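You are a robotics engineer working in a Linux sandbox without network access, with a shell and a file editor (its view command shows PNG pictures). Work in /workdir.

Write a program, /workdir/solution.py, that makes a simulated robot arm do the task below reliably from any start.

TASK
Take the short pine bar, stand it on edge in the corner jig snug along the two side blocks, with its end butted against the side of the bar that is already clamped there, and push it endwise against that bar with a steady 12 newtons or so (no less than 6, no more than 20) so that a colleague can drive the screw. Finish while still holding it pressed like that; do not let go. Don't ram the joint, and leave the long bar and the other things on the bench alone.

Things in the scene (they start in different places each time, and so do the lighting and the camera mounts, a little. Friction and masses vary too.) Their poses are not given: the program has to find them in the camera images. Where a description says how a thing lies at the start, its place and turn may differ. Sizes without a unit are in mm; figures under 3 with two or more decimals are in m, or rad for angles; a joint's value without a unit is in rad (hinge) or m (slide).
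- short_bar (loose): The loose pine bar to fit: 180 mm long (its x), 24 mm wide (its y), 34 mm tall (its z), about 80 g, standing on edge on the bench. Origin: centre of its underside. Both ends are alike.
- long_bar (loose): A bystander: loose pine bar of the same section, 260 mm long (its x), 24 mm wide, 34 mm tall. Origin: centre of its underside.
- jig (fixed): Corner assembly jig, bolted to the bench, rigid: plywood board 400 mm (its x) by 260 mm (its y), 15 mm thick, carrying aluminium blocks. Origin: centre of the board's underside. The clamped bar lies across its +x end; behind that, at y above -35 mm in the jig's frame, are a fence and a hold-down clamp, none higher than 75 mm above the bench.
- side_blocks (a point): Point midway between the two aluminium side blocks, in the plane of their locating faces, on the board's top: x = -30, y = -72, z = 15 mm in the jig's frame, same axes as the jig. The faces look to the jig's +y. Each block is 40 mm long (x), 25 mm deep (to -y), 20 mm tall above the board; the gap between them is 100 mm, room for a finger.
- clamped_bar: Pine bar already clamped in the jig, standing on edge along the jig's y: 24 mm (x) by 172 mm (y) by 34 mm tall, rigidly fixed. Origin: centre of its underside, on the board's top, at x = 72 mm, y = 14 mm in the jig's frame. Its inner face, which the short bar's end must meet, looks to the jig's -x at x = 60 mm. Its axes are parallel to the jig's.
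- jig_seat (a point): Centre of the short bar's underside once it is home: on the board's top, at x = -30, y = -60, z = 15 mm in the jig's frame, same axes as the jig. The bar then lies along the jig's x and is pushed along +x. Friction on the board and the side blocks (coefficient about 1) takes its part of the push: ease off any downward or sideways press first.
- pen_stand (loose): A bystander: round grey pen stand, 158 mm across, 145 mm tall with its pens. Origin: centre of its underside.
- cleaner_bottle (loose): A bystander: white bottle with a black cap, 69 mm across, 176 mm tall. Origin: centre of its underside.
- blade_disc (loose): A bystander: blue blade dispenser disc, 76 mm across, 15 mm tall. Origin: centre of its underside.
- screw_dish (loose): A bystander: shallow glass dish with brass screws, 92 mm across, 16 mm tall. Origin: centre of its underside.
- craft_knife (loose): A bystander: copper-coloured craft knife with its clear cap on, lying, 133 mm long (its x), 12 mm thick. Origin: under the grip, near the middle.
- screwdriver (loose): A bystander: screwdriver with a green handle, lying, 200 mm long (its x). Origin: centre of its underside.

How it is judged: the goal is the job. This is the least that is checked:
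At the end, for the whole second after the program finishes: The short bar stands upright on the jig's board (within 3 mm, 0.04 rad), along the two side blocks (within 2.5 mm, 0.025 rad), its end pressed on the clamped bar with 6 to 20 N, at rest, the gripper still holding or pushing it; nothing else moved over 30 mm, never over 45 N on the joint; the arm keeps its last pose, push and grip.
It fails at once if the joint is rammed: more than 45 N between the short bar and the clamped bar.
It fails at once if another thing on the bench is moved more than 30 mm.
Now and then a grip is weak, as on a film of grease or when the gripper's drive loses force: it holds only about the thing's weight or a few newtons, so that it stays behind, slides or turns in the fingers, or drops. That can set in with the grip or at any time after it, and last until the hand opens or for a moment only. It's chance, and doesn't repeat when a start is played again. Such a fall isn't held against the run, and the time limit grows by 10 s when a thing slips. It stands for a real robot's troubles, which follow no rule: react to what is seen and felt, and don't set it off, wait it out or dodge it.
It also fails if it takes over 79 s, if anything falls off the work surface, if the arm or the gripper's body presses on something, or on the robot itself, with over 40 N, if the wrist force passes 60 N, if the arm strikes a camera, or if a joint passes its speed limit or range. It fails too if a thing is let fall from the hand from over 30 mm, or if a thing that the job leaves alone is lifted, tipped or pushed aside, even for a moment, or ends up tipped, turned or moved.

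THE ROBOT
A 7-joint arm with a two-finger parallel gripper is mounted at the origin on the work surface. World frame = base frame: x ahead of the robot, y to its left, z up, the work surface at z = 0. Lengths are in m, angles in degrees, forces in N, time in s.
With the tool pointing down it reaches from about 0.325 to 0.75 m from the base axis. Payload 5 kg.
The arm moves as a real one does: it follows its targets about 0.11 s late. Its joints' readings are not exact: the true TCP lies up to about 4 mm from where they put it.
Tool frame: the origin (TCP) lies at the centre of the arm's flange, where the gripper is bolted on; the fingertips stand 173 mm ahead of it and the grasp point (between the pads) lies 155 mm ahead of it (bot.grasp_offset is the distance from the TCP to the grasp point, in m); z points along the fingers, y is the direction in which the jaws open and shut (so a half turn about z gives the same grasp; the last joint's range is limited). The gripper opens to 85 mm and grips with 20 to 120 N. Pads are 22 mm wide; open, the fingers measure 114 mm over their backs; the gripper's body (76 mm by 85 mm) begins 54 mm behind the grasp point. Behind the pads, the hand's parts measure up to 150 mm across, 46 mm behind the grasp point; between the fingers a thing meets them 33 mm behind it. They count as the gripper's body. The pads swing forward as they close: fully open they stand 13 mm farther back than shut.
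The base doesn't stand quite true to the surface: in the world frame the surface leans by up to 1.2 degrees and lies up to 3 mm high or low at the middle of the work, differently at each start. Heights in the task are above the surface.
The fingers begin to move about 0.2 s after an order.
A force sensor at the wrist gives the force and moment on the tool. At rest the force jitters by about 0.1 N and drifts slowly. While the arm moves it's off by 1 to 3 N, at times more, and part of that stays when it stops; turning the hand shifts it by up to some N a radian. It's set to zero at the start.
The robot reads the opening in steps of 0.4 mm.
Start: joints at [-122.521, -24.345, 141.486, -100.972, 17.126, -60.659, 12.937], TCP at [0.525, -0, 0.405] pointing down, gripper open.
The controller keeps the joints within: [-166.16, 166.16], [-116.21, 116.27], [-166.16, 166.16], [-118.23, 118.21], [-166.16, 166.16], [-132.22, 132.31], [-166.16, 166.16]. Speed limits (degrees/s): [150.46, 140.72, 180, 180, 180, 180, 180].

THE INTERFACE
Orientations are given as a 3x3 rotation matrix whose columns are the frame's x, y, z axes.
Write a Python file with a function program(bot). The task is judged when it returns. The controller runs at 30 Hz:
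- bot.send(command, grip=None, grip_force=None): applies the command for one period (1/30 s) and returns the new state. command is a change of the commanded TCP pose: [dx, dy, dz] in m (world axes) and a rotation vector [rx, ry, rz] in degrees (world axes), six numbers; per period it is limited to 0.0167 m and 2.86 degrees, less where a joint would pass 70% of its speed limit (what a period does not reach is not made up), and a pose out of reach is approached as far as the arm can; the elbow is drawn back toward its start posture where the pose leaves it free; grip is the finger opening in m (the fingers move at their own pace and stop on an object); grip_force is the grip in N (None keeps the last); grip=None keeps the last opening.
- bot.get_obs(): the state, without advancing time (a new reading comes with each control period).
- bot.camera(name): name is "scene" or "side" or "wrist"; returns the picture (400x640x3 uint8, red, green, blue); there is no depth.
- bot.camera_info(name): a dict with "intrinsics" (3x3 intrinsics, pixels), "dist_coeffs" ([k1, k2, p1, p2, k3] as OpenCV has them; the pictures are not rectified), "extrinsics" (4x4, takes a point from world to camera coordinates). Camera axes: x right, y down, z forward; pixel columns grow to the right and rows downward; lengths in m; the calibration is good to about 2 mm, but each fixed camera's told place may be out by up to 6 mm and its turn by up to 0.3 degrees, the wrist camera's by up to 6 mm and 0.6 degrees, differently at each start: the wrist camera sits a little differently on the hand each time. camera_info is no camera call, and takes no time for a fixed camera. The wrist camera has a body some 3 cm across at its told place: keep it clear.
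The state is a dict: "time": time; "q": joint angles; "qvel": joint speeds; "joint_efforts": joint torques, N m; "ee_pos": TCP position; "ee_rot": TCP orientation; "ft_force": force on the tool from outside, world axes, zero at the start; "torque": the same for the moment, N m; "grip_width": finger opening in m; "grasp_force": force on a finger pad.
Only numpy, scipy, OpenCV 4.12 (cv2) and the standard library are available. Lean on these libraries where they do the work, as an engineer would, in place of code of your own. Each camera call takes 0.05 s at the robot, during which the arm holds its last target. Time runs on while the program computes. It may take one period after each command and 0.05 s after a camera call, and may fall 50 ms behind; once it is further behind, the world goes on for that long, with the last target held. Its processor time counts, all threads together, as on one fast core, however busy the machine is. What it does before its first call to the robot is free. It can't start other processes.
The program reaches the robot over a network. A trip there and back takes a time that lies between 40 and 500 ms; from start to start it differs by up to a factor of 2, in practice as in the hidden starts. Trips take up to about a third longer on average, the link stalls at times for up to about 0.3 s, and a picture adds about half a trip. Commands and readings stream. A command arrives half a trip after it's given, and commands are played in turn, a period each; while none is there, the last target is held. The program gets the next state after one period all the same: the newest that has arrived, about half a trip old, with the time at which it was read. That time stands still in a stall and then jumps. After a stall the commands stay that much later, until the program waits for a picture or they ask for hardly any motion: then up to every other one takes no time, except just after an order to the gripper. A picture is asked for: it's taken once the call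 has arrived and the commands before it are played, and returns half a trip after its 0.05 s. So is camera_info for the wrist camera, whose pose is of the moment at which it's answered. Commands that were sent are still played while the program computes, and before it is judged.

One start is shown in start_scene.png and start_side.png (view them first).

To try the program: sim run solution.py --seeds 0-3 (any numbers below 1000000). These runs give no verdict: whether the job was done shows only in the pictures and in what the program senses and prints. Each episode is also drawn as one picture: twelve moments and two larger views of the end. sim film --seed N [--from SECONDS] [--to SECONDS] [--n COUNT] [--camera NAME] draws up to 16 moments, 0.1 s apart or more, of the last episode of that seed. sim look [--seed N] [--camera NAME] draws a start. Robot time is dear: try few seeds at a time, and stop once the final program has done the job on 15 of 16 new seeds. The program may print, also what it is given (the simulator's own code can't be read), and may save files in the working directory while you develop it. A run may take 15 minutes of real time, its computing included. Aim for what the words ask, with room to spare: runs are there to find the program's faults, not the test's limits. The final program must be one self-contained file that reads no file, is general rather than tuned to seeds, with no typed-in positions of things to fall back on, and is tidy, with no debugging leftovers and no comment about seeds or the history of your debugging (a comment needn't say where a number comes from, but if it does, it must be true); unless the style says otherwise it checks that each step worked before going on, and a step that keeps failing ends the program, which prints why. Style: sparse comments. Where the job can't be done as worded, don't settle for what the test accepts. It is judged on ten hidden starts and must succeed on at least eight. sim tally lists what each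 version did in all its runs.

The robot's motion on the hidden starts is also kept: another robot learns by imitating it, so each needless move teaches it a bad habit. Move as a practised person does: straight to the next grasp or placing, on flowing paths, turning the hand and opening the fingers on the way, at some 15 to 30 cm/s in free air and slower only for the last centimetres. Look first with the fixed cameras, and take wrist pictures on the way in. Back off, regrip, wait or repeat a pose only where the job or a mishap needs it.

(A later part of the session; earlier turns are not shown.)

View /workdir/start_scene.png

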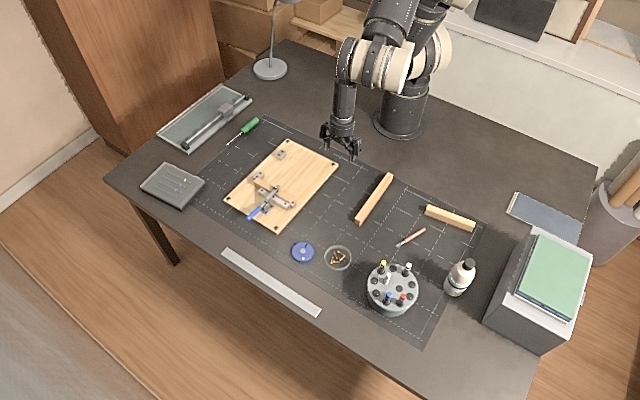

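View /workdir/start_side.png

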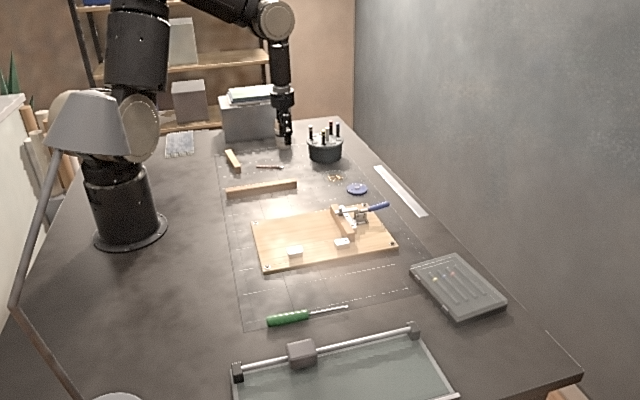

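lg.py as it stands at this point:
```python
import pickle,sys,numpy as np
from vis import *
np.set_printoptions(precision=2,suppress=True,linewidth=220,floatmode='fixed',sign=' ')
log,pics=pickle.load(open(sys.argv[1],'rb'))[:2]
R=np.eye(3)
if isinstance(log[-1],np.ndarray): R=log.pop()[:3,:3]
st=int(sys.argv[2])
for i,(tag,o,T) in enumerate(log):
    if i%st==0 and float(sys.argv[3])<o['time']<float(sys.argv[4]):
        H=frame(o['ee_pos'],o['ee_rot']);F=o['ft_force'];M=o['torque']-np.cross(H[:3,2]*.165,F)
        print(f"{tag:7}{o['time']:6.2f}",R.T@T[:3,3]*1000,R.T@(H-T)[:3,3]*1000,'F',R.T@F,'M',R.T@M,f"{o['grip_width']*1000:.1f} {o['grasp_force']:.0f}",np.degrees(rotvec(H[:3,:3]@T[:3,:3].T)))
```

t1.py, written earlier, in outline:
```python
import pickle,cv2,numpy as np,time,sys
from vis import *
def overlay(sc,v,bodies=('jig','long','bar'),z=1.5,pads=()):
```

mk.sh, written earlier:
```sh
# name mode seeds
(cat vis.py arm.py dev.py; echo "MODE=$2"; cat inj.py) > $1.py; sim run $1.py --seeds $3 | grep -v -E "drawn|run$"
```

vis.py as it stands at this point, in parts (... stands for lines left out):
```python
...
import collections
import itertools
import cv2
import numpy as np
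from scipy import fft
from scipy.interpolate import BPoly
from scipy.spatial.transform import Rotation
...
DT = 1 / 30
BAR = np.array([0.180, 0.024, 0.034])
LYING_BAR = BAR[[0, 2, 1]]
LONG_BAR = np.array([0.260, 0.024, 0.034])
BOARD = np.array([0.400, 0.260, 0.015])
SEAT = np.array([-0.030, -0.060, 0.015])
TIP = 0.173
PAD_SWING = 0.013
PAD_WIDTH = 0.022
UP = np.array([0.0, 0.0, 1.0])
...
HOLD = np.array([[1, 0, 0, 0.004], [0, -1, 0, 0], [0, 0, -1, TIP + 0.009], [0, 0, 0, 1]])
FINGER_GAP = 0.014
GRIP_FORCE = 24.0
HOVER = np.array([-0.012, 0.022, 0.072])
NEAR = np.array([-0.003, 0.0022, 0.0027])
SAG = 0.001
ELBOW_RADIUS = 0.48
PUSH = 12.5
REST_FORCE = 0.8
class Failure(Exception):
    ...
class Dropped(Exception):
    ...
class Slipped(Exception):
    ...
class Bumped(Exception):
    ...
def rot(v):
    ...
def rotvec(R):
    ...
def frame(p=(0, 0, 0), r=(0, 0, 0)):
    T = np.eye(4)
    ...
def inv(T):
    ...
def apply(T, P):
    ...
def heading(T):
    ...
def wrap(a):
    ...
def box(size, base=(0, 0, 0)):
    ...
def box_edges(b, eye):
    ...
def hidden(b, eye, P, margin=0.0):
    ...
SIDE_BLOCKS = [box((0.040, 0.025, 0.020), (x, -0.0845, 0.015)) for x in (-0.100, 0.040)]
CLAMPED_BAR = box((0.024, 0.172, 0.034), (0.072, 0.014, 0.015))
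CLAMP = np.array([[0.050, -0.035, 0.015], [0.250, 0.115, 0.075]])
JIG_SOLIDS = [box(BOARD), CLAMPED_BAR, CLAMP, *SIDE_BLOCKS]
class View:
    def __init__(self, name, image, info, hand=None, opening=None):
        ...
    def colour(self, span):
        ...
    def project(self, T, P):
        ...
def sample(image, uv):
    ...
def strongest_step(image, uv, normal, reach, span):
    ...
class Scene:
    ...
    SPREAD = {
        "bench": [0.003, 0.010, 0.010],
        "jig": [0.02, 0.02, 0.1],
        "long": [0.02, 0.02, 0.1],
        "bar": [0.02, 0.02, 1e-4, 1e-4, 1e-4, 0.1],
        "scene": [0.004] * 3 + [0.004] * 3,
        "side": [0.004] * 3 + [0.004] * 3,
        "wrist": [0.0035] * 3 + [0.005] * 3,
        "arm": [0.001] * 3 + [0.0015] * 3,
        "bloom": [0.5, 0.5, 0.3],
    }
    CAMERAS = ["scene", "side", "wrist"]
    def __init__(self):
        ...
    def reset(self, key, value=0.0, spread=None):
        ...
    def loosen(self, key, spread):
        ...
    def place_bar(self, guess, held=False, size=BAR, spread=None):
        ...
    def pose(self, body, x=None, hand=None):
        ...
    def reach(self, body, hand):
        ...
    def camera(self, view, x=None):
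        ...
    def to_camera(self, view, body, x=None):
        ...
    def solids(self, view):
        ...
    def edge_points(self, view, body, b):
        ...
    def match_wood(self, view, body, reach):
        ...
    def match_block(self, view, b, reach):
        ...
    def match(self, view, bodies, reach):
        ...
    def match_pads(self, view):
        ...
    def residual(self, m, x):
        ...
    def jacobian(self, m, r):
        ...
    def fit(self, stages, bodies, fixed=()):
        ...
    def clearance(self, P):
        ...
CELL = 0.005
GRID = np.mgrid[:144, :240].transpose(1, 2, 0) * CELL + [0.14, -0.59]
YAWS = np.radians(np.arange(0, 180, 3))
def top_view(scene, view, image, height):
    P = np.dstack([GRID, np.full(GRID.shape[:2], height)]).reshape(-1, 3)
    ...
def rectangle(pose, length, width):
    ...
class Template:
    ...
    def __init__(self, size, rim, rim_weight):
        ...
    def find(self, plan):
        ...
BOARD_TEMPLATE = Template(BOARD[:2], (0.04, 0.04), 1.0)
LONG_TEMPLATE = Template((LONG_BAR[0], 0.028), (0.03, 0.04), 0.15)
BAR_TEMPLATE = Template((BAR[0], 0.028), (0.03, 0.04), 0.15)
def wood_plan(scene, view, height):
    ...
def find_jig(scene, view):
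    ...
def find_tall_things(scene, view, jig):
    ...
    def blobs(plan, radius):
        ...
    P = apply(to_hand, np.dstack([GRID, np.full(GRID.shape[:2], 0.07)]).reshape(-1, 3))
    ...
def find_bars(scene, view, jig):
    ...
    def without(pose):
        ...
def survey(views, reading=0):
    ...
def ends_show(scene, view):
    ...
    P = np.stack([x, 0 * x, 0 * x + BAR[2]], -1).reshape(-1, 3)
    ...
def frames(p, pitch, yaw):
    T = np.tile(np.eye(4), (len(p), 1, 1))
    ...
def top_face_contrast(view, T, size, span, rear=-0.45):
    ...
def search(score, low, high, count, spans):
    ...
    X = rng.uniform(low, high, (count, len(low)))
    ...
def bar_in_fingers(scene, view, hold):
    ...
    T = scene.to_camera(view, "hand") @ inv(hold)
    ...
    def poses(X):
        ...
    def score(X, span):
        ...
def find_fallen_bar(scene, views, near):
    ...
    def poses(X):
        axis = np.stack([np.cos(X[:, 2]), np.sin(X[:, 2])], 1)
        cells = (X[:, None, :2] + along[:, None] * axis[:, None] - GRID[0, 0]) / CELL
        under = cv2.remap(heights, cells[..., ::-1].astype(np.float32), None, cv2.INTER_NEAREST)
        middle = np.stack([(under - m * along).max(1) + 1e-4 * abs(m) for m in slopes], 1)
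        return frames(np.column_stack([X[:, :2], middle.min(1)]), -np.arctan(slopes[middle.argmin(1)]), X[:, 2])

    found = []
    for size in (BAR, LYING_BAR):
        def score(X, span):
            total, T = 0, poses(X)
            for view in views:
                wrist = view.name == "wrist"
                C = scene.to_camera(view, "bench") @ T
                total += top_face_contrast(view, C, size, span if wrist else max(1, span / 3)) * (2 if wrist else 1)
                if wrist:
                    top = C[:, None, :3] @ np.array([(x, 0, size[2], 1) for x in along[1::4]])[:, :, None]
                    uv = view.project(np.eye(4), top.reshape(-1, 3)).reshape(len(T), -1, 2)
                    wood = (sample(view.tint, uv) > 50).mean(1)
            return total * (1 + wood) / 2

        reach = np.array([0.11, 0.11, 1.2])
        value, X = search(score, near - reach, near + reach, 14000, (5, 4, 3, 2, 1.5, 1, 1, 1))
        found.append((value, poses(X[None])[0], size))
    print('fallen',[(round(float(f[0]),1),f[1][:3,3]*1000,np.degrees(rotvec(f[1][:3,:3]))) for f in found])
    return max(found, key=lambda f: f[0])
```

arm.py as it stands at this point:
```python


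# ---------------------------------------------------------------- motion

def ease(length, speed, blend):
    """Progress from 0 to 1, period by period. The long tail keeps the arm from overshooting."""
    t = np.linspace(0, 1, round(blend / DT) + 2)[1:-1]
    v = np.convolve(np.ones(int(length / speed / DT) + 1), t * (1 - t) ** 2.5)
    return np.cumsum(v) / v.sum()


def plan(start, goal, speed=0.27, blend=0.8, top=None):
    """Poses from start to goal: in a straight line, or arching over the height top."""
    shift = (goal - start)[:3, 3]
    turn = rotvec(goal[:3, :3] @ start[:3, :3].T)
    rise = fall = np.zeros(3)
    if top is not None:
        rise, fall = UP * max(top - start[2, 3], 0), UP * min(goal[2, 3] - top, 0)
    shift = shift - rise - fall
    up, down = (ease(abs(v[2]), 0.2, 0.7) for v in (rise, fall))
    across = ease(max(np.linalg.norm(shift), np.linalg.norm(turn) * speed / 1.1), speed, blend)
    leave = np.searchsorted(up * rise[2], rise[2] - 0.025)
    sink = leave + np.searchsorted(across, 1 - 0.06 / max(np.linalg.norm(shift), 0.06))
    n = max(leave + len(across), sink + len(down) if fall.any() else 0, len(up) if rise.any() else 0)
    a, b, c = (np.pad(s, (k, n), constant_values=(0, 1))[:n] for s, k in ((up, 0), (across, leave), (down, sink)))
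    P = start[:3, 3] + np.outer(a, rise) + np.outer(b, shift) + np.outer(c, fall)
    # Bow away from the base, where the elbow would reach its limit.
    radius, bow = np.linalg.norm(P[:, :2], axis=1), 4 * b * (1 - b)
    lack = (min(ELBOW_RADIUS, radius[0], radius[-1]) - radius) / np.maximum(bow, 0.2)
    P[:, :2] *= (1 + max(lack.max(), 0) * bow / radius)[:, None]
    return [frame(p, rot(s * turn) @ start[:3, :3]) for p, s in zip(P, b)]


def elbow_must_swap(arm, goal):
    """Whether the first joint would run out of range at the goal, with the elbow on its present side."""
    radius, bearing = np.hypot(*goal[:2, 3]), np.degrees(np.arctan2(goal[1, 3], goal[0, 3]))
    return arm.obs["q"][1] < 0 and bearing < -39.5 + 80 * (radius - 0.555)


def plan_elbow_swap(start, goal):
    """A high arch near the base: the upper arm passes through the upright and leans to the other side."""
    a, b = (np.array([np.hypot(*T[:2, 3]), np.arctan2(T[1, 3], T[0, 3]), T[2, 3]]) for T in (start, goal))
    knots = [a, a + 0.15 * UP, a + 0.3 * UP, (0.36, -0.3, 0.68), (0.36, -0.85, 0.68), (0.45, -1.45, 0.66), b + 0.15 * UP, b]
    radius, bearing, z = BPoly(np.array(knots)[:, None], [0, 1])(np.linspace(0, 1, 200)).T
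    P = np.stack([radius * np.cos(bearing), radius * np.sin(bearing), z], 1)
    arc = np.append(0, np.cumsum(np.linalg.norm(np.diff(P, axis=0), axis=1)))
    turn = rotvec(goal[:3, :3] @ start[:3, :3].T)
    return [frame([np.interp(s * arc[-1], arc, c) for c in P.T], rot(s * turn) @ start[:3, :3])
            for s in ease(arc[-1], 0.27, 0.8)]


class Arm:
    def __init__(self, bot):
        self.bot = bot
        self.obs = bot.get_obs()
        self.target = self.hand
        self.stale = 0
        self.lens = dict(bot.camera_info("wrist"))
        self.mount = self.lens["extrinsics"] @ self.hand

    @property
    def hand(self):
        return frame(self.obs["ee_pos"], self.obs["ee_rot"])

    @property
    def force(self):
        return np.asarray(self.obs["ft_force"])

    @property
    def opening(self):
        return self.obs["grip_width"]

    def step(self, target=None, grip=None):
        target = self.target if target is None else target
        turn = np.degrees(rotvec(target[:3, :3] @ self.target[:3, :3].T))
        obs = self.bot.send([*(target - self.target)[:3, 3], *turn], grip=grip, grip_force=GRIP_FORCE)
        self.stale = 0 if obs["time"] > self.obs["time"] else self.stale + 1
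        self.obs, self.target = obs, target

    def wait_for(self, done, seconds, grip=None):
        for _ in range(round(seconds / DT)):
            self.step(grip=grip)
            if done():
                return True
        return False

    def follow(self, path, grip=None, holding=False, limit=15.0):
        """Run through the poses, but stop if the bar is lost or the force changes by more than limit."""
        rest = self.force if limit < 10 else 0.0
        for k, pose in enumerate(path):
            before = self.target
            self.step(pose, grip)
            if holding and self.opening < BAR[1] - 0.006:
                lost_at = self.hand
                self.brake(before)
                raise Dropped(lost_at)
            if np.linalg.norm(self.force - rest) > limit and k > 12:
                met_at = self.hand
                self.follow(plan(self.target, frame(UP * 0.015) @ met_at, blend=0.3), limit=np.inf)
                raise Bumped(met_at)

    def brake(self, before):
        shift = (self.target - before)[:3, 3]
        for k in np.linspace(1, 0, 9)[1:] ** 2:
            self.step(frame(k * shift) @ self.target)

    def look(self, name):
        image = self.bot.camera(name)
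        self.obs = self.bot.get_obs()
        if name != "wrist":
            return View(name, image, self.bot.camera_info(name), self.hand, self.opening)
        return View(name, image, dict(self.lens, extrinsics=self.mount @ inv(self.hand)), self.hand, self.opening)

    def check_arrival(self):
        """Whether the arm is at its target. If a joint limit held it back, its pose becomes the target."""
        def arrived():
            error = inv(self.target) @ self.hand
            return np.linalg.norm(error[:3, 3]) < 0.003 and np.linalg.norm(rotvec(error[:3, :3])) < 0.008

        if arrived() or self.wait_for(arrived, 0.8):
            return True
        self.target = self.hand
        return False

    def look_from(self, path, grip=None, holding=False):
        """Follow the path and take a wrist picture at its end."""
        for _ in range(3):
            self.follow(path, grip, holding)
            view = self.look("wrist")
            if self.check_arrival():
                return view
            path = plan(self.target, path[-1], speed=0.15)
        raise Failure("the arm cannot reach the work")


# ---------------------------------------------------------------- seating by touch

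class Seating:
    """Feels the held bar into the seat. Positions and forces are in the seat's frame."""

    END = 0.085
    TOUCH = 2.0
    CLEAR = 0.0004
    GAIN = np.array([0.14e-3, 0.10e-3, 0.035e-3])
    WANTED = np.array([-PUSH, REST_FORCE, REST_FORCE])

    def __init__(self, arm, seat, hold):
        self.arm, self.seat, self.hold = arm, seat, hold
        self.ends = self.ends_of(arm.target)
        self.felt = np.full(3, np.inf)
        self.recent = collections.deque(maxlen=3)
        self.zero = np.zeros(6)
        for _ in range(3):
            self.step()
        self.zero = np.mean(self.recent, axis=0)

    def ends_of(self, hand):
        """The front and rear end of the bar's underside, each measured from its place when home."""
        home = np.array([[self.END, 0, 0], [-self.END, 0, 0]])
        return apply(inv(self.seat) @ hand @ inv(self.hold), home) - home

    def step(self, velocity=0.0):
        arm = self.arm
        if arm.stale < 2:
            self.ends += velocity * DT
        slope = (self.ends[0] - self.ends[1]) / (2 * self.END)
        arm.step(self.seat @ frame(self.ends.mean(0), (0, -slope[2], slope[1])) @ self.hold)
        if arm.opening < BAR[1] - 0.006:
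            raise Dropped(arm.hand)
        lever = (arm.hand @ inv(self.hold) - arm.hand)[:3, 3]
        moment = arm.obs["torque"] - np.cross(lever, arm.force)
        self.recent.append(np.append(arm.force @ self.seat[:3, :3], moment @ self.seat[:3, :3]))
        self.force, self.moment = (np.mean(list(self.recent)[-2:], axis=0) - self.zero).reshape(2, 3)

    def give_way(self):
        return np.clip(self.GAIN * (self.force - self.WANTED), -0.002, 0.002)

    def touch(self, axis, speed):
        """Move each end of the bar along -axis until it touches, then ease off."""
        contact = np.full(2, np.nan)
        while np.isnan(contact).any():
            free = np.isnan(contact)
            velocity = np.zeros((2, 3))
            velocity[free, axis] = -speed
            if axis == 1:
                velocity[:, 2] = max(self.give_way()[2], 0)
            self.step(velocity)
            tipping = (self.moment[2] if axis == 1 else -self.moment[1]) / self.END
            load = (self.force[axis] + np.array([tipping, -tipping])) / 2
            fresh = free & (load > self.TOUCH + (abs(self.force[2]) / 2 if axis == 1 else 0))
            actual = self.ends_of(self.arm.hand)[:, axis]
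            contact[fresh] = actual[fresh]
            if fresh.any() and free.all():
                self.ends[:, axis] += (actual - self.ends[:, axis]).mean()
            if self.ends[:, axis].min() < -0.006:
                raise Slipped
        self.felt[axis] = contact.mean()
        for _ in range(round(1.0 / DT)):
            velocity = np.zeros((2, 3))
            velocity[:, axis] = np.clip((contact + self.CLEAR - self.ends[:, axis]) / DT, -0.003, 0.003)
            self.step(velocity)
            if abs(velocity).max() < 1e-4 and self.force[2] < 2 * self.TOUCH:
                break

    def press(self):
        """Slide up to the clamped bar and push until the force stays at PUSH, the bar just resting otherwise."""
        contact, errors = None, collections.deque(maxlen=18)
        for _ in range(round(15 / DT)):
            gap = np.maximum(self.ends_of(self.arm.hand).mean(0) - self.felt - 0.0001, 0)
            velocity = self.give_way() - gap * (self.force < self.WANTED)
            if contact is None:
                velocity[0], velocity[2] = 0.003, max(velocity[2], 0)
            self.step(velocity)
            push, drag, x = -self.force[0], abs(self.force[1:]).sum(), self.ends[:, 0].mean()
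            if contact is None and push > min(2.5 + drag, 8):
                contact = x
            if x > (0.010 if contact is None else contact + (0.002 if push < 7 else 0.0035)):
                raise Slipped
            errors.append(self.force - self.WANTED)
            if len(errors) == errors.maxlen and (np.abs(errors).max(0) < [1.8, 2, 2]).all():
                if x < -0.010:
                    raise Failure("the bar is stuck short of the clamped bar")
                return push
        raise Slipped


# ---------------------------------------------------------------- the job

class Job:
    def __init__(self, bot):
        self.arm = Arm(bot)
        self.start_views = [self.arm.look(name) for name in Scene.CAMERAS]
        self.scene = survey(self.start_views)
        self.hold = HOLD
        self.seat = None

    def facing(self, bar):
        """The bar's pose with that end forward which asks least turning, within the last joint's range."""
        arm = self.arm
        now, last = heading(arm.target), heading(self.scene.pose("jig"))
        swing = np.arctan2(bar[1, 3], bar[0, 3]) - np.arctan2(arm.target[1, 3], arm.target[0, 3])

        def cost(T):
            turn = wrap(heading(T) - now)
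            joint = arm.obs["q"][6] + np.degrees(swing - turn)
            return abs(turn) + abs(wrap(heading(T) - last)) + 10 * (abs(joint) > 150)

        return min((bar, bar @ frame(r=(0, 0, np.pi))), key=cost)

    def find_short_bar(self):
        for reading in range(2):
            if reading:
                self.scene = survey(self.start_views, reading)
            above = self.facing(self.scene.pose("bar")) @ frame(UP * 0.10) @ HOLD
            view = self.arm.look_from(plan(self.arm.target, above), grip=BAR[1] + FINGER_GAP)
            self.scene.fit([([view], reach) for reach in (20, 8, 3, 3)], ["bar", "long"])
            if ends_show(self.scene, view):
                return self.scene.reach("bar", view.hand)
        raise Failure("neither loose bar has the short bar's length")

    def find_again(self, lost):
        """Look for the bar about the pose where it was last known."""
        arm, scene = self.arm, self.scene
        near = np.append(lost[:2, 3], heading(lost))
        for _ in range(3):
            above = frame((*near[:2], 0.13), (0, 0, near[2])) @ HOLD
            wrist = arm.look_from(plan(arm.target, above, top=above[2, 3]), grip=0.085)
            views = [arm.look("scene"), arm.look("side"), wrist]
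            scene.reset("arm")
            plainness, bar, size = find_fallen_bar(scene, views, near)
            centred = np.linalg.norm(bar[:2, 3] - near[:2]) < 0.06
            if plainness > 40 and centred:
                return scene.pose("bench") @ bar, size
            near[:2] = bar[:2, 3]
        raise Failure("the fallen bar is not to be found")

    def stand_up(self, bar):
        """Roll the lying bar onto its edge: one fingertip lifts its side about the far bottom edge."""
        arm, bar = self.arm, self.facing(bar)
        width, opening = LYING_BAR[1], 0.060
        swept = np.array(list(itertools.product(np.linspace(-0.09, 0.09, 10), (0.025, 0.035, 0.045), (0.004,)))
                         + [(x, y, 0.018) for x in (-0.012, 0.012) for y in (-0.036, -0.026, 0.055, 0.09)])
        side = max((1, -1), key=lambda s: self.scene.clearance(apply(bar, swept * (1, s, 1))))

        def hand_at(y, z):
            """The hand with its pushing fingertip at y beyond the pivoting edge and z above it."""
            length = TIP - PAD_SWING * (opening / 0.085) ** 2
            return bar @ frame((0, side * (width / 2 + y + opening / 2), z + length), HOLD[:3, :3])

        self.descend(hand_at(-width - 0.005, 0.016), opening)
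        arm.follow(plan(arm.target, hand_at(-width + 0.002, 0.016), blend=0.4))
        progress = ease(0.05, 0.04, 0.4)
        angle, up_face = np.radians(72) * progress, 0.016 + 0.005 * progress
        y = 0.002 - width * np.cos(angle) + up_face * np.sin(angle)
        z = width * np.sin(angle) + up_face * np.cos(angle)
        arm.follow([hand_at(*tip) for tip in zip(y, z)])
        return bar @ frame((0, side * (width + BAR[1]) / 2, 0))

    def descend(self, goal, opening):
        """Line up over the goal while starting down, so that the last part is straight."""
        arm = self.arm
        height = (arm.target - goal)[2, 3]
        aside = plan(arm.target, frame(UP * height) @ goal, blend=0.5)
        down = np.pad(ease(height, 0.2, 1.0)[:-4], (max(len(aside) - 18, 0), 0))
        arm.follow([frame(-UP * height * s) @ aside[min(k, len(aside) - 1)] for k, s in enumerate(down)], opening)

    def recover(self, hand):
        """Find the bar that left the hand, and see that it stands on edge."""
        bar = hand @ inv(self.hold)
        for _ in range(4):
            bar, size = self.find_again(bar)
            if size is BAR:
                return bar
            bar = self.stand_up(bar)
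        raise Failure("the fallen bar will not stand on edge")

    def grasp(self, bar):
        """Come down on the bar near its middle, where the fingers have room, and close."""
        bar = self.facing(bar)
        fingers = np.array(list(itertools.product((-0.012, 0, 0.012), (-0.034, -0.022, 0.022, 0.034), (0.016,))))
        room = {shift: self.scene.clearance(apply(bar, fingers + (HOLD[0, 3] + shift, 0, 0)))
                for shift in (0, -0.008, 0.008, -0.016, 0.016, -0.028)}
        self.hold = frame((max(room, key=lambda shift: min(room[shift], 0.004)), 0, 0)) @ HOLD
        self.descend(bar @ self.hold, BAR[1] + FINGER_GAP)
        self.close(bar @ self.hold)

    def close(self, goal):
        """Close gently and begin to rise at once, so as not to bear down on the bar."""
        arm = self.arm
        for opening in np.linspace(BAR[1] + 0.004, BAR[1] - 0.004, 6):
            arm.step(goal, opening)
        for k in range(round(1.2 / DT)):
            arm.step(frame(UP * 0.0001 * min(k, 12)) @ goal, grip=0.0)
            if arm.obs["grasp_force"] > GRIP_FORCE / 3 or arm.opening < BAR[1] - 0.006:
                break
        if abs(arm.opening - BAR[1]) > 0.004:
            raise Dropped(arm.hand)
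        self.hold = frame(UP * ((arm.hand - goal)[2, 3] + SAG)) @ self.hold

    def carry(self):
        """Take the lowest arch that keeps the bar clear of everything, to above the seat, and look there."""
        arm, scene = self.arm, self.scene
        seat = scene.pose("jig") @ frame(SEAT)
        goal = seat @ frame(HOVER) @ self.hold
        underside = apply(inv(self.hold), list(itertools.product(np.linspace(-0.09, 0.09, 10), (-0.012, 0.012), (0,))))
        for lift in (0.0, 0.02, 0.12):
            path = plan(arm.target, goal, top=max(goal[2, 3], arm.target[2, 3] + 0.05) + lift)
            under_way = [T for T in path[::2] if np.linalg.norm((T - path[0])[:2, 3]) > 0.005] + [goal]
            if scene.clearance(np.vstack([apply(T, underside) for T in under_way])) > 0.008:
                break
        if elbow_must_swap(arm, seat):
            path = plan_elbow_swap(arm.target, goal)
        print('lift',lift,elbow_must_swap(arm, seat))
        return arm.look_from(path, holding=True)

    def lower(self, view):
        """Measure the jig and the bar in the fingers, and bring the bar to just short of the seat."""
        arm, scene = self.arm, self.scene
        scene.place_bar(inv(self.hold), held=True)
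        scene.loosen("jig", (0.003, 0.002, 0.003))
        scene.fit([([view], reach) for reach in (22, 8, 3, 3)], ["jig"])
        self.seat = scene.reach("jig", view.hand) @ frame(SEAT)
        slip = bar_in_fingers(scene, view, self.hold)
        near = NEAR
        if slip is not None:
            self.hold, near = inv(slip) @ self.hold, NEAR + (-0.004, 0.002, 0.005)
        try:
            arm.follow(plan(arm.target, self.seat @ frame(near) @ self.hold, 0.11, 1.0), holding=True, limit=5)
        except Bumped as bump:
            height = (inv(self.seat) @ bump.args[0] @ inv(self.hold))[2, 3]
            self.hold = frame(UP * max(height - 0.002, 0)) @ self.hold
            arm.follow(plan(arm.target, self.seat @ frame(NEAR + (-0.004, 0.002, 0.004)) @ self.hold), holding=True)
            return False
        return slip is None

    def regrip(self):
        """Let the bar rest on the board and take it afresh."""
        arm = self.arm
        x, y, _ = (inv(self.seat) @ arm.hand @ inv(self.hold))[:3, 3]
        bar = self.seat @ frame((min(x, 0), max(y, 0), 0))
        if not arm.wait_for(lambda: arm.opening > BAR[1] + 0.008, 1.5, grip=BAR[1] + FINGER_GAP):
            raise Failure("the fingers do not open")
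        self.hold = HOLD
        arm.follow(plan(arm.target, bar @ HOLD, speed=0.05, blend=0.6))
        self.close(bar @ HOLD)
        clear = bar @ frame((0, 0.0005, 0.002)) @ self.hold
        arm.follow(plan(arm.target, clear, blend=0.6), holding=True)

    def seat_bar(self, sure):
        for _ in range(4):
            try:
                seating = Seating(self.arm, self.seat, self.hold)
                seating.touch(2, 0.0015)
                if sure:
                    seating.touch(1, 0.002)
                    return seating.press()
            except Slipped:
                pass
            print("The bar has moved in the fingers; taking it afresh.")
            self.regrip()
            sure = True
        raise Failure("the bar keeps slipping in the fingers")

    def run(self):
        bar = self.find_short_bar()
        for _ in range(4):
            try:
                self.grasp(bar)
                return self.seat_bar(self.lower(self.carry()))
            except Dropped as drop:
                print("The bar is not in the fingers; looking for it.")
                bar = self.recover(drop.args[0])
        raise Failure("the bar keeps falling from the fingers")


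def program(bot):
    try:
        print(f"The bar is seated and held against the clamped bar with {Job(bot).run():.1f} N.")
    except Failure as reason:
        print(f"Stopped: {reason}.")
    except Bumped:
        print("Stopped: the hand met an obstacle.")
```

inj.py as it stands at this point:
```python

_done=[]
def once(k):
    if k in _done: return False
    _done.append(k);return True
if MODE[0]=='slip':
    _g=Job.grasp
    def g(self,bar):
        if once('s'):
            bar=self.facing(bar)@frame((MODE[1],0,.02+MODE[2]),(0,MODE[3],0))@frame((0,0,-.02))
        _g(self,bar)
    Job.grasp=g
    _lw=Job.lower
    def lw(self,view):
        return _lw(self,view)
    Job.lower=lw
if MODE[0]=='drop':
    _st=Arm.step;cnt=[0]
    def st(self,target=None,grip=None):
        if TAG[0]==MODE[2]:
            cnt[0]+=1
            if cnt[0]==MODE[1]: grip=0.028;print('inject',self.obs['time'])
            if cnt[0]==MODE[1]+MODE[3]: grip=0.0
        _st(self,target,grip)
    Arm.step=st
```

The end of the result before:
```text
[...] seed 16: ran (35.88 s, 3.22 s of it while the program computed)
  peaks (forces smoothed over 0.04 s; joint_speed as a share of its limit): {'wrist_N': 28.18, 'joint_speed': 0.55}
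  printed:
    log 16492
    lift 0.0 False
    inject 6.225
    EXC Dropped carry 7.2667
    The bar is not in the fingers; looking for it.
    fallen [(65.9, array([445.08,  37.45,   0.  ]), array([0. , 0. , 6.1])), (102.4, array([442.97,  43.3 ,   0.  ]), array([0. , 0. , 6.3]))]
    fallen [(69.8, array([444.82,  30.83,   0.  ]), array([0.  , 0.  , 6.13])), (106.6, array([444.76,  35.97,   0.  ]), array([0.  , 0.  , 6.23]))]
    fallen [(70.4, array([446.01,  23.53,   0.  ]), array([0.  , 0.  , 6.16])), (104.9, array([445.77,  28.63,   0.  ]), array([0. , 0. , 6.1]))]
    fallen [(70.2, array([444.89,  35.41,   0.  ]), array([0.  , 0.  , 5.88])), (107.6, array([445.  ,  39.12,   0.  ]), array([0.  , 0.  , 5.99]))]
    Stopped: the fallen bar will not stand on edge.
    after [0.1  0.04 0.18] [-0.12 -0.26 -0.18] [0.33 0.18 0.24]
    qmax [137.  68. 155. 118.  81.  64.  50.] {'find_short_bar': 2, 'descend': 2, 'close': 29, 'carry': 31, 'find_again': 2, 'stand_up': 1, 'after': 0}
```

```bash
cd /workdir; python3 lg.py d/e16492.pkl 3 11 16 | cut -c1-120; sim film --seed 16 --from 12.2 --to 15.5 --n 12 --camera wrist; python3 - <<'E'
from t1 import *
log,pics,sd,hold=pickle.load(open('d/e1419.pkl','rb'))
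print([(p[0],p[3][:3,3]*1000) for p in pics[4:9]])
cv2.imwrite('pics/a.png',np.vstack([np.hstack([p[1] for p in pics[i:i+3]]) for i in (4,7)])[...,::-1])
E
```

View /workdir/pics/a.png

```text
descend 11.02 [ 439.02   73.03  214.52] [-0.58  0.19 34.99] F [ 0.27 -0.55 -0.39] M [ 0.10  0.04  0.00] 59.9 0 [-0.51  0
descend 11.12 [ 439.08   73.13  203.46] [-0.16 -0.25 30.74] F [-0.32 -0.47  0.09] M [ 0.09 -0.08  0.01] 59.9 0 [-0.29 -0
descend 11.21 [ 439.12   73.19  195.84] [-0.44 -0.36 23.87] F [-0.00  0.64  0.32] M [-0.09 -0.02  0.01] 59.9 0 [-0.36  0
descend 11.31 [ 439.15   73.23  191.15] [-1.23 -0.31 15.63] F [ 0.42 -0.16 -1.07] M [ 0.03  0.06  0.01] 59.9 0 [-0.31  0
descend 11.42 [ 439.16   73.25  188.65] [-0.73 -0.02  9.21] F [ 0.29  0.17 -0.29] M [-0.03  0.04  0.00] 59.9 0 [-0.12  0
descend 11.51 [ 439.17   73.26  187.58] [-0.18  0.10  5.75] F [ 0.29  0.19 -0.29] M [-0.03  0.05  0.00] 59.9 0 [ 0.01 -0
descend 11.61 [ 439.17   73.26  187.26] [ 0.06  0.18  3.02] F [-0.07  0.04 -0.18] M [-0.00 -0.02  0.00] 59.9 0 [ 0.07 -0
stand_up 11.69 [ 439.64   70.88  187.25] [-0.37  2.63  1.57] F [ 0.15 -0.17 -0.34] M [ 0.03  0.02 -0.01] 59.9 0 [ 0.06 -
stand_up 11.82 [ 440.20   68.07  187.23] [-0.93  5.48  0.60] F [ 0.31 -0.00  0.06] M [-0.00  0.04  0.01] 59.9 0 [ 0.03 -
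stand_up 11.92 [ 440.48   66.64  187.22] [-0.97  5.86  0.35] F [ 0.18  0.63  0.18] M [-0.07  0.02  0.00] 59.9 0 [ 0.02 -
stand_up 12.02 [ 440.53   66.40  187.22] [-0.47  3.14  0.06] F [-0.20  0.44  0.57] M [-0.07 -0.03 -0.00] 59.9 0 [ 0.02 -
stand_up 12.11 [ 440.60   66.07  188.00] [-0.11  0.60 -0.80] F [ 0.20  0.17  0.33] M [ 0.02  0.03  0.01] 59.9 0 [ 0.00 -
stand_up 12.20 [ 440.82   64.95  190.31] [-0.13  0.57 -3.07] F [ 0.03  0.27 -0.07] M [-0.01  0.00  0.00] 59.9 0 [ 0.00 -
stand_up 12.32 [ 441.19   63.07  193.53] [-0.47  2.43 -6.09] F [-0.13  0.67 -0.14] M [-0.06 -0.02 -0.01] 59.9 0 [-0.02 -
stand_up 12.42 [ 441.67   60.66  196.82] [-0.90  4.44 -7.74] F [-0.17  0.38 -0.51] M [-0.01 -0.02 -0.00] 59.9 0 [-0.01  
stand_up 12.52 [ 442.22   57.90  199.85] [-0.78  5.80 -7.44] F [ 0.29 -0.25 -0.11] M [ 0.09  0.04  0.01] 59.9 0 [-0.02 -
stand_up 12.59 [ 442.83   54.82  202.57] [-0.85  7.51 -7.47] F [-0.12 -0.04 -0.36] M [ 0.05 -0.02 -0.00] 59.9 0 [-0.02 -
stand_up 12.72 [ 443.50   51.46  204.94] [-1.19  8.50 -6.03] F [ 0.20 -0.01 -0.41] M [ 0.01  0.02  0.01] 59.9 0 [ 0.02 -
stand_up 12.81 [ 444.21   47.85  206.95] [-1.52  9.93 -5.98] F [ 0.32 -0.23 -0.26] M [ 0.04  0.03  0.01] 59.9 0 [ 0.04 -
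stand_up 12.89 [ 444.97   44.04  208.55] [-2.21 12.23 -6.65] F [-0.11  0.58 -0.30] M [-0.06 -0.02  0.00] 59.9 0 [ 0.04 -
stand_up 13.01 [ 445.76   40.06  209.73] [-2.52 12.38 -5.50] F [-0.14  0.37 -0.18] M [-0.04 -0.03 -0.00] 59.9 0 [-0.03  
stand_up 13.10 [ 446.57   35.97  210.47] [-2.67 12.77 -4.11] F [ 0.03 -0.18 -0.29] M [ 0.03 -0.02  0.01] 59.9 0 [-0.05  
stand_up 13.21 [ 447.40   31.80  210.77] [-2.91 12.58 -2.42] F [ 0.24 -0.08  0.05] M [ 0.01  0.03  0.01] 59.9 0 [-0.01  
stand_up 13.32 [ 448.21   27.72  210.61] [-2.80 12.48 -0.88] F [-0.07  0.06 -0.21] M [ 0.01 -0.02  0.01] 59.9 0 [ 0.01  
stand_up 13.40 [ 448.75   24.99  210.26] [-2.53 11.90  0.13] F [ 0.14  0.11  0.23] M [-0.01 -0.01  0.02] 59.9 0 [ 0.01 -
stand_up 13.52 [ 448.96   23.94  210.08] [-1.69  8.09  0.75] F [ 0.48 -0.10 -0.17] M [ 0.02  0.07  0.01] 59.9 0 [-0.01 -
stand_up 13.62 [ 448.99   23.77  210.04] [-0.90  4.02  0.90] F [ 0.07 -0.15  0.08] M [ 0.03 -0.01  0.00] 59.9 0 [-0.01 -
find_again 13.71 [ 448.99   23.76  210.76] [-0.41  1.04 -0.22] F [ 0.15 -0.31  0.24] M [ 0.05  0.01  0.00] 59.9 0 [ 0.01
find_again 13.82 [ 448.96   23.72  215.26] [-0.11 -0.45 -5.12] F [-0.06  0.05 -0.08] M [-0.00 -0.01  0.00] 59.9 0 [ 0.01
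find_again 13.91 [ 448.91   23.64  224.83] [  0.01  -0.41 -14.70] F [ 0.10 -0.08 -0.10] M [ 0.03  0.02  0.00] 59.9 0 [-0
find_again 14.02 [ 448.83   23.52  238.98] [ -0.04  -0.40 -26.87] F [ 0.25  0.26 -0.93] M [-0.03  0.03  0.01] 61.5 0 [-0
find_again 14.11 [ 448.74   23.37  256.33] [  0.08  -0.54 -37.85] F [ 0.10 -0.52 -0.58] M [ 0.09  0.00  0.01] 73.9 0 [-0
find_again 14.20 [ 448.63   23.21  275.17] [  0.35  -0.53 -45.68] F [ 0.63  0.38 -0.58] M [-0.05  0.09 -0.00] 84.4 0 [-0
find_again 14.29 [ 448.53   23.22  291.75] [  0.15  -0.42 -47.93] F [-0.27 -0.42 -1.04] M [ 0.06 -0.06  0.01] 84.8 0 [-0
find_again 14.42 [ 448.22   25.69  303.52] [  0.46  -2.46 -36.67] F [ 0.23  0.58 -0.39] M [-0.09  0.03  0.00] 84.8 0 [-0
find_again 14.49 [ 447.64   31.18  310.44] [  1.13  -7.75 -29.52] F [-0.08  0.52 -0.09] M [-0.08 -0.02  0.00] 84.8 0 [-0
find_again 14.62 [ 446.97   37.49  313.66] [  1.74 -12.76 -13.73] F [-0.21 -1.12  0.40] M [ 0.17 -0.05  0.01] 84.8 0 [-0
find_again 14.72 [ 446.35   43.09  314.70] [  1.86 -14.49  -5.67] F [-0.04 -0.41  0.30] M [ 0.05 -0.02  0.00] 84.8 0 [ 0
find_again 14.78 [ 445.89   47.17  314.88] [  1.88 -15.03  -3.02] F [ 0.52 -0.23 -0.31] M [ 0.02  0.07  0.02] 84.8 0 [-0
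find_again 14.89 [ 445.61   49.56  314.90] [ 1.14 -9.78 -0.84] F [ 0.24  0.10  0.00] M [ 0.01  0.04  0.01] 84.8 0 [-0.13
find_again 15.02 [ 445.49   50.56  314.91] [ 0.38 -4.67 -0.59] F [ 0.06  0.00 -0.23] M [ 0.01  0.00  0.00] 84.8 0 [-0.26
find_again 15.10 [ 445.47   50.78  314.91] [ 0.13 -2.33 -0.60] F [ 0.01 -0.02 -0.02] M [ 0.01 -0.01  0.00] 84.8 0 [-0.22
picture: /workdir/pics/part_0_16.png
[('wrist', array([ 476. , -164.7,  312.3])), ('scene', array([ 475.9, -165. ,  312.2])), ('side', array([ 476. , -164.5,  312.1])), ('wrist', array([500.3, -55.4, 312.1])), ('scene', array([500.4, -54.5, 312.1]))]
```

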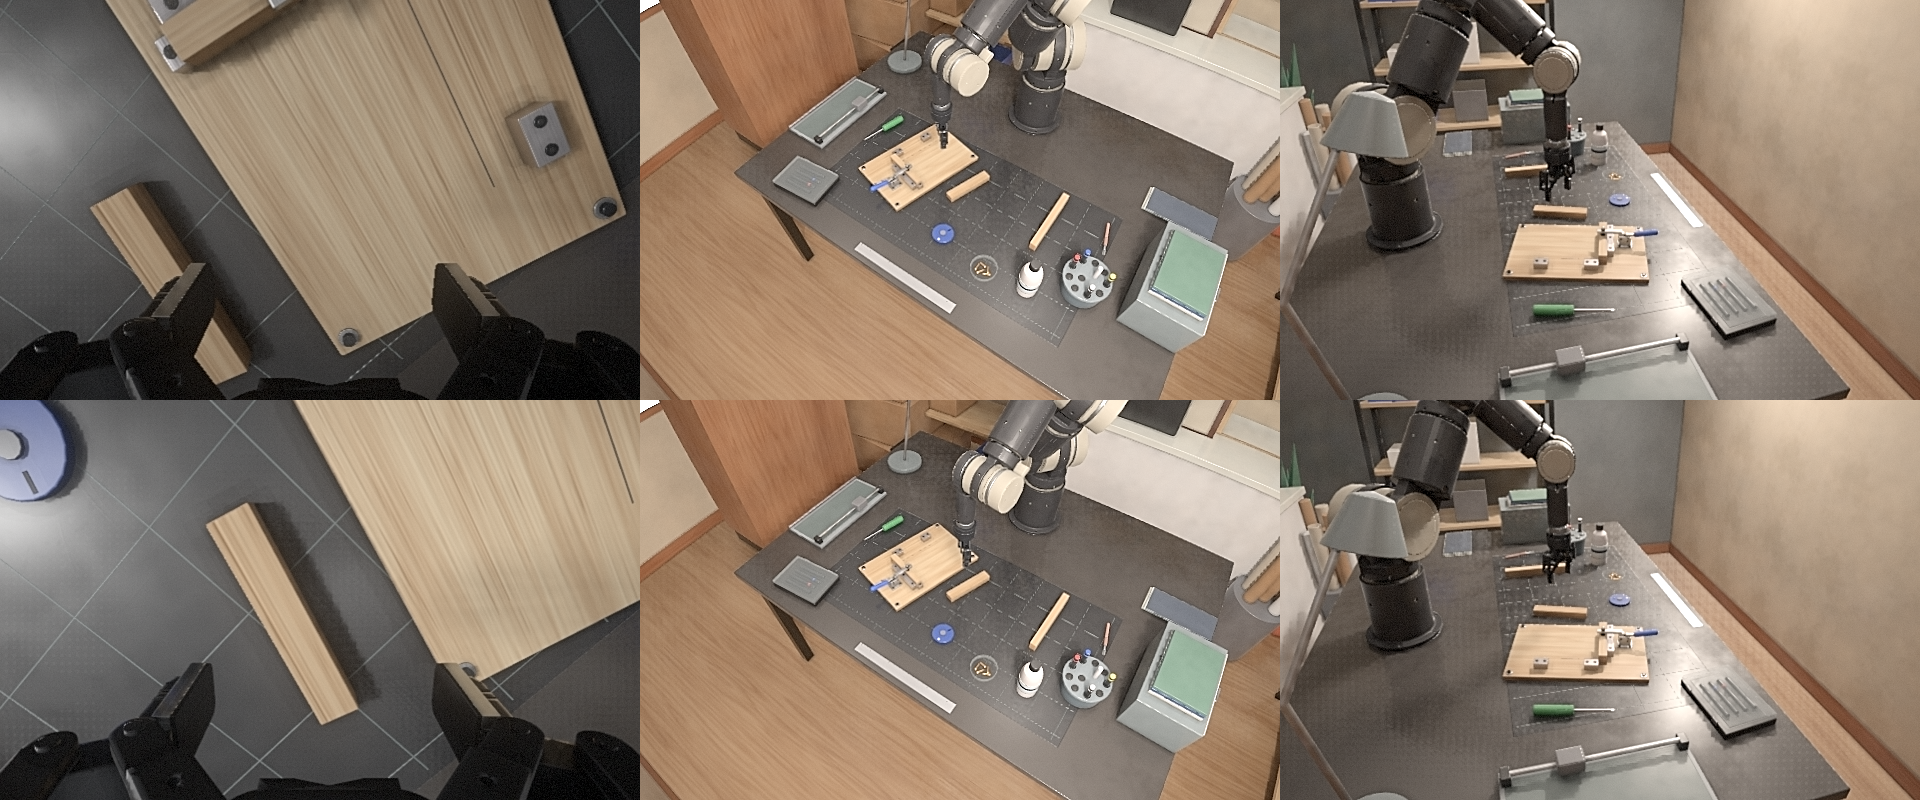

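```bash
cd /workdir; python3 - <<'E'
s=open('vis.py').read()
s=s.replace("reach = np.array([0.11, 0.11, 1.2])","reach = np.array([0.13, 0.13, 1.2])").replace("14000","16000")
s=s.replace("SAG = ","TURNING_PLACE = np.array([-0.060, 0.005, 0.015])\nSAG = ")
open('vis.py','w').write(s)
s=open('arm.py').read()
a=s.index("    def stand_up(");b=s.index("    def descend(")
s=s[:a]+'''    def stand_up(self, bar):
        """The bench is too slippery for it, so lay the bar on the board and roll it on edge with a fingertip."""
        arm = self.arm
        width, opening = LYING_BAR[1], 0.060
        self.grasp(bar, width)
        place = self.scene.pose("jig") @ frame(TURNING_PLACE)
        arm.follow(self.arch(place @ frame(UP * 0.03) @ self.hold), holding=True)
        arm.check_arrival()
        arm.follow(plan(arm.target, place @ frame(UP * 0.004) @ self.hold, blend=0.7), holding=True)
        self.open(opening)

        def hand_at(y, z):
            """The hand with its pushing fingertip at y beyond the pivoting edge and z above it."""
            length = TIP - PAD_SWING * (opening / 0.085) ** 2
            return place @ frame((0, width / 2 + y + opening / 2, z + length), HOLD[:3, :3])

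        arm.follow(plan(arm.target, hand_at(-width + 0.002, 0.014), speed=0.04, blend=0.5))
        progress = ease(0.05, 0.04, 0.4)
        angle, up_face = np.radians(72) * progress, 0.014 + 0.006 * progress
        y = 0.002 - width * np.cos(angle) + up_face * np.sin(angle)
        z = width * np.sin(angle) + up_face * np.cos(angle)
        arm.follow([hand_at(*tip) for tip in zip(y, z)])
        return place @ frame((0, (width + BAR[1]) / 2, 0))

'''+s[b:]
a=s.index("    def descend(");b=s.index("    def lower(")
s=s[:a]+'''    def recover(self, hand):
        """Find the bar that left the hand, and see that it stands on edge."""
        bar = hand @ inv(self.hold)
        for _ in range(3):
            bar, size = self.find_again(bar)
            if size is BAR:
                return bar
            bar = self.stand_up(bar)
        raise Failure("the fallen bar will not stand on edge")

    def grasp(self, bar, width=BAR[1]):
        """Come down on the bar near its middle, where the fingers have room, and close."""
        arm, bar = self.arm, self.facing(bar)
        opening = width + FINGER_GAP
        outline = [(0, 0), (0.008, 0), (0.015, 0.015)]
        fingers = np.array([(x, side * (opening / 2 + y), TIP - z)
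                            for x in (-0.012, 0.012) for side in (-1, 1) for y, z in outline])
        holds = [frame((x, 0, z)) @ HOLD for z in (0, 0.008) for x in (0, -0.008, 0.008, -0.016, 0.016, -0.028)]
        self.hold = max(holds, key=lambda hold: min(self.scene.clearance(apply(bar @ hold, fingers)), 0.004))
        goal = bar @ self.hold
        height = (arm.target - goal)[2, 3]
        aside = plan(arm.target, frame(UP * height) @ goal, blend=0.5)
        down = np.pad(ease(height, 0.2, 1.0)[:-4], (max(len(aside) - 18, 0), 0))
        arm.follow([frame(-UP * height * s) @ aside[min(k, len(aside) - 1)] for k, s in enumerate(down)], opening)
        self.close(goal, width)

    def close(self, goal, width=BAR[1]):
        """Close gently and begin to rise at once, so as not to bear down on the bar."""
        arm = self.arm
        for opening in np.linspace(width + 0.004, width - 0.004, 6):
            arm.step(goal, opening)
        for k in range(round(1.2 / DT)):
            arm.step(frame(UP * 0.0001 * min(k, 12)) @ goal, grip=0.0)
            if arm.obs["grasp_force"] > GRIP_FORCE / 3 or arm.empty:
                break
        if abs(arm.opening - width) > 0.004:
            raise Dropped(arm.hand)
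        self.hold = frame(UP * ((arm.hand - goal)[2, 3] + SAG)) @ self.hold

    def open(self, opening):
        if not self.arm.wait_for(lambda: self.arm.opening > opening - 0.008, 1.5, grip=opening):
            raise Failure("the fingers do not open")

    def arch(self, goal):
        """The lowest arch to the goal that keeps the held bar clear of everything."""
        start = self.arm.target
        underside = apply(inv(self.hold), list(itertools.product(np.linspace(-0.09, 0.09, 10), (-0.014, 0.014), (0,))))
        for lift in (0.0, 0.025, 0.05, 0.12):
            path = plan(start, goal, top=max(goal[2, 3], start[2, 3] + 0.05) + lift)
            under_way = [T for T in path[::2] if np.linalg.norm((T - start)[:2, 3]) > 0.005] + [goal]
            if self.scene.clearance(np.vstack([apply(T, underside) for T in under_way])) > 0.008:
                break
        print('lift',lift)
        return path

    def carry(self):
        """Bring the bar above the seat, and look there."""
        arm = self.arm
        seat = self.scene.pose("jig") @ frame(SEAT)
        goal = seat @ frame(HOVER) @ self.hold
        path = plan_elbow_swap(arm.target, goal) if elbow_must_swap(arm, seat) else self.arch(goal)
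        return arm.look_from(path, holding=True)

'''+s[b:]
s=s.replace('''        if not arm.wait_for(lambda: arm.opening > BAR[1] + 0.008, 1.5, grip=BAR[1] + FINGER_GAP):
            raise Failure("the fingers do not open")
''','''        self.open(BAR[1] + FINGER_GAP)
''')
s=s.replace("self.opening < BAR[1] - 0.006","self.empty").replace("arm.opening < BAR[1] - 0.006","arm.empty")
s=s.replace('''    def step(self, target=None''','''    @property
    def empty(self):
        return self.opening < BAR[1] - 0.006

    def step(self, target=None''')
a=s.index("    def run(");b=s.index("def program")
s=s[:a]+'''    def run(self):
        bar, lost_at = self.find_short_bar(), None
        for _ in range(4):
            try:
                self.grasp(bar if lost_at is None else self.recover(lost_at))
                return self.seat_bar(self.lower(self.carry()))
            except Dropped as drop:
                print("The bar is not in the fingers; looking for it.")
                lost_at = drop.args[0]
        raise Failure("the bar keeps falling from the fingers")


'''+s[b:]
s=s.replace("plainness > 40","plainness > 58")
open('arm.py','w').write(s)
E
sed -i 's/def g(self,bar):/def g(self,bar,*a):/; s/_g(self,bar)/_g(self,bar,*a)/' inj.py
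sh mk.sh i3 "('drop',35,'carry',3)" 15,16; sh mk.sh i4 "('drop',62,'carry',3)" 17,18
```

```text
seed 15: ran (29.1 s, 1.52 s of it while the program computed)
  peaks (forces smoothed over 0.04 s; joint_speed as a share of its limit): {'wrist_N': 31.08, 'joint_speed': 0.34}
  printed:
    log 62102
    lift 0.0
    inject 6.5417
    EXC Dropped carry 7.5417
    The bar is not in the fingers; looking for it.
    fallen [(97.2, array([496.55, -53.06,   0.  ]), array([  0.  ,   0.  , -21.44])), (65.3, array([499.93, -44.34,   0.  ]), array([  0.  ,   0.  , -21.33]))]
    fallen [(99.4, array([496.92, -52.18,   0.  ]), array([  0.  ,   0.  , -21.32])), (64.5, array([499.88, -46.34,   0.  ]), array([  0.  ,   0.  , -21.35]))]
    lift 0.0
    inhand 12.97 13.18 [  1.19  -0.01   1.09 -41.75  -2.77] [  0.24  -0.03   1.61 -25.    -1.09]
    touch 21.7 [-3.    2.2   0.35 -3.    2.2   0.49] [-0.02 -0.33  2.29] [0.01 0.24 0.  ]
    touch 24.2 [-3.   -0.41  0.36 -3.   -0.48  0.5 ] [-0.29  3.38 -0.46] [-0.02  0.05  0.09]
    press 26.4 [ 1.12 -0.67  0.38  1.12 -0.74  0.52] [-11.77   0.6    1.8 ] [-0.06  0.    0.08]
    The bar is seated and held against the clamped bar with 11.8 N.
    after [-11.98   0.46   1.3 ] [-12.02   0.36   1.03] [-11.63   0.89   1.67]
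    qmax [166.  56. 160. 113.  61.  61.  76.] {'find_short_bar': 3, 'grasp': 3, 'close': 29, 'carry': 32, 'find_again': 3, 'lower': 1, 'seat_bar': 1, 'touch': 11, 'press': 12, 'after': 12}
seed 16: ran (29.8 s, 2.88 s of it while the program computed)
  peaks (forces smoothed over 0.04 s; joint_speed as a share of its limit): {'wrist_N': 28.27, 'joint_speed': 0.28}
  printed:
    log 42854
    lift 0.0
    inject 6.2
    EXC Dropped carry 7.0
    The bar is not in the fingers; looking for it.
    fallen [(73.8, array([454.47, 120.66,   0.  ]), array([ 0.  ,  0.  , -1.93])), (94.9, array([461.48,   3.56,   0.  ]), array([ 0.  ,  0.  , -3.55]))]
    fallen [(65.5, array([461.12,  -0.1 ,   0.  ]), array([ 0.  ,  0.  , -3.47])), (101.7, array([461.57,   3.8 ,   0.  ]), array([ 0.  ,  0.  , -3.31]))]
    lift 0.0
    fallen [(61.4, array([ 480.53, -245.05,   35.  ]), array([ 0.  ,  0.  , -4.81])), (59.6, array([ 477.64, -246.08,   35.  ]), array([ 0. ,  0. , -4.7]))]
    fallen [(55.2, array([ 479.06, -271.7 ,   15.  ]), array([ 0.  ,  0.  , -4.78])), (52.4, array([ 480.78, -268.46,   15.  ]), array([ 0.  ,  0.  , -4.85]))]
    fallen [(56.2, array([ 478.55, -275.38,   15.  ]), array([ 0.  ,  0.  , -4.81])), (54.1, array([ 462.63, -145.34,   15.  ]), array([ 0.  ,  0.  , -4.89]))]
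    Stopped: the fallen bar is not to be found.
    after [-0.03  0.16 -0.07] [-0.31 -0.07 -0.14] [0.1  0.3  0.29]
    qmax [158.  47. 155. 118.  44.  61.  23.] {'find_short_bar': 2, 'grasp': 2, 'close': 30, 'carry': 30, 'find_again': 2, 'stand_up': 27, 'open': 1, 'after': 0}
seed 17: ran (28.03 s, 3.33 s of it while the program computed)
  peaks (forces smoothed over 0.04 s; joint_speed as a share of its limit): {'wrist_N': 15.11, 'joint_speed': 0.26}
  printed:
    log 22891
    lift 0.0
    inject 7.1583
    EXC Dropped carry 8.0583
    The bar is not in the fingers; looking for it.
    fallen [(55.1, array([ 510.29, -317.89,   15.  ]), array([ 0.  ,  0.  , -3.98])), (55.7, array([ 503.08, -270.09,   15.  ]), array([ 0.  ,  0.  , -3.77]))]
    fallen [(61.3, array([ 510.48, -321.19,   15.  ]), array([ 0.  ,  0.  , -4.25])), (58.1, array([ 513.63, -320.03,   15.  ]), array([ 0.  ,  0.  , -4.15]))]
    EXC Dropped close 14.5
    The bar is not in the fingers; looking for it.
    fallen [(60.3, array([ 481.83, -325.65,   15.  ]), array([ 0.  ,  0.  , -4.46])), (55.8, array([ 503.89, -268.37,   15.  ]), array([ 0. ,  0. , -4.4]))]
    EXC Dropped close 19.0083
    The bar is not in the fingers; looking for it.
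    fallen [(57.5, array([ 477.04, -325.84,   15.  ]), array([ 0.  ,  0.  , -4.55])), (55.5, array([ 503.64, -267.88,   15.  ]), array([ 0.  ,  0.  , -4.27]))]
    fallen [(59.7, array([ 477.3 , -325.81,   15.  ]), array([ 0.  ,  0.  , -4.34])), (54.9, array([ 503.62, -267.9 ,   15.  ]), array([ 0.  ,  0.  , -4.32]))]
    EXC Dropped close 25.3917
    The bar is not in the fingers; looking for it.
    Stopped: the bar keeps falling from the fingers.
    after [0.42 0.31 0.43] [-0.18  0.02  0.01] [0.42 0.4  0.59]
    qmax [166.  64. 162. 117.  57.  63.  50.] {'find_short_bar': 3, 'grasp': 2, 'close': 22, 'carry': 14, 'find_again': 2, 'after': 1}
seed 18: ran (36.63 s, 1.69 s of it while the program computed)
  peaks (forces smoothed over 0.04 s; joint_speed as a share of its limit): {'wrist_N': 21.13, 'joint_speed': 0.42}
  printed:
    log 19866
    lift 0.0
    inject 7.7
    EXC Dropped carry 8.475
    The bar is not in the fingers; looking for it.
    fallen [(79.2, array([ 482.52, -172.46,   15.  ]), array([  0.  ,   0.  , -36.61])), (54.3, array([ 484.55, -156.82,   15.  ]), array([  0.  ,   0.  , -34.29]))]
    lift 0.025
    inhand 14.8 15.21 [ -0.31   0.16   2.   -47.59   3.33] [ -0.33   0.27   2.   -25.    -2.39]
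    EXC Slipped touch 22.9667
    touch 23.0 [-3.    2.2  -6.05 -3.    2.2  -6.05] [-0.1  -0.65  3.24] [ 0.05 -0.03 -0.01]
    The bar has moved in the fingers; taking it afresh.
    touch 27.6 [-2.89  2.65 -0.6  -2.89  2.65 -0.61] [-1.05  1.17  3.97] [ 0.03 -0.07  0.01]
    touch 31.0 [-2.89 -0.75 -0.59 -2.89 -1.51 -0.6 ] [-1.42  7.29 -0.54] [ 0.05 -0.02 -0.02]
    press 34.0 [ 1.44 -0.9  -0.56  1.44 -1.67 -0.57] [-12.26   1.06   1.78] [-0.03 -0.27  0.12]
    The bar is seated and held against the clamped bar with 12.3 N.
    after [-11.76   1.34   1.  ] [-11.99   1.25   0.8 ] [-11.62   1.64   1.06]
    qmax [166.  61. 163. 111.  59.  61. 111.] {'find_short_bar': 3, 'grasp': 3, 'close': 22, 'carry': 23, 'find_again': 2, 'lower': 2, 'seat_bar': 1, 'touch': 15, 'open': 3, 'regrip': 1, 'press': 12, 'after': 12}
```

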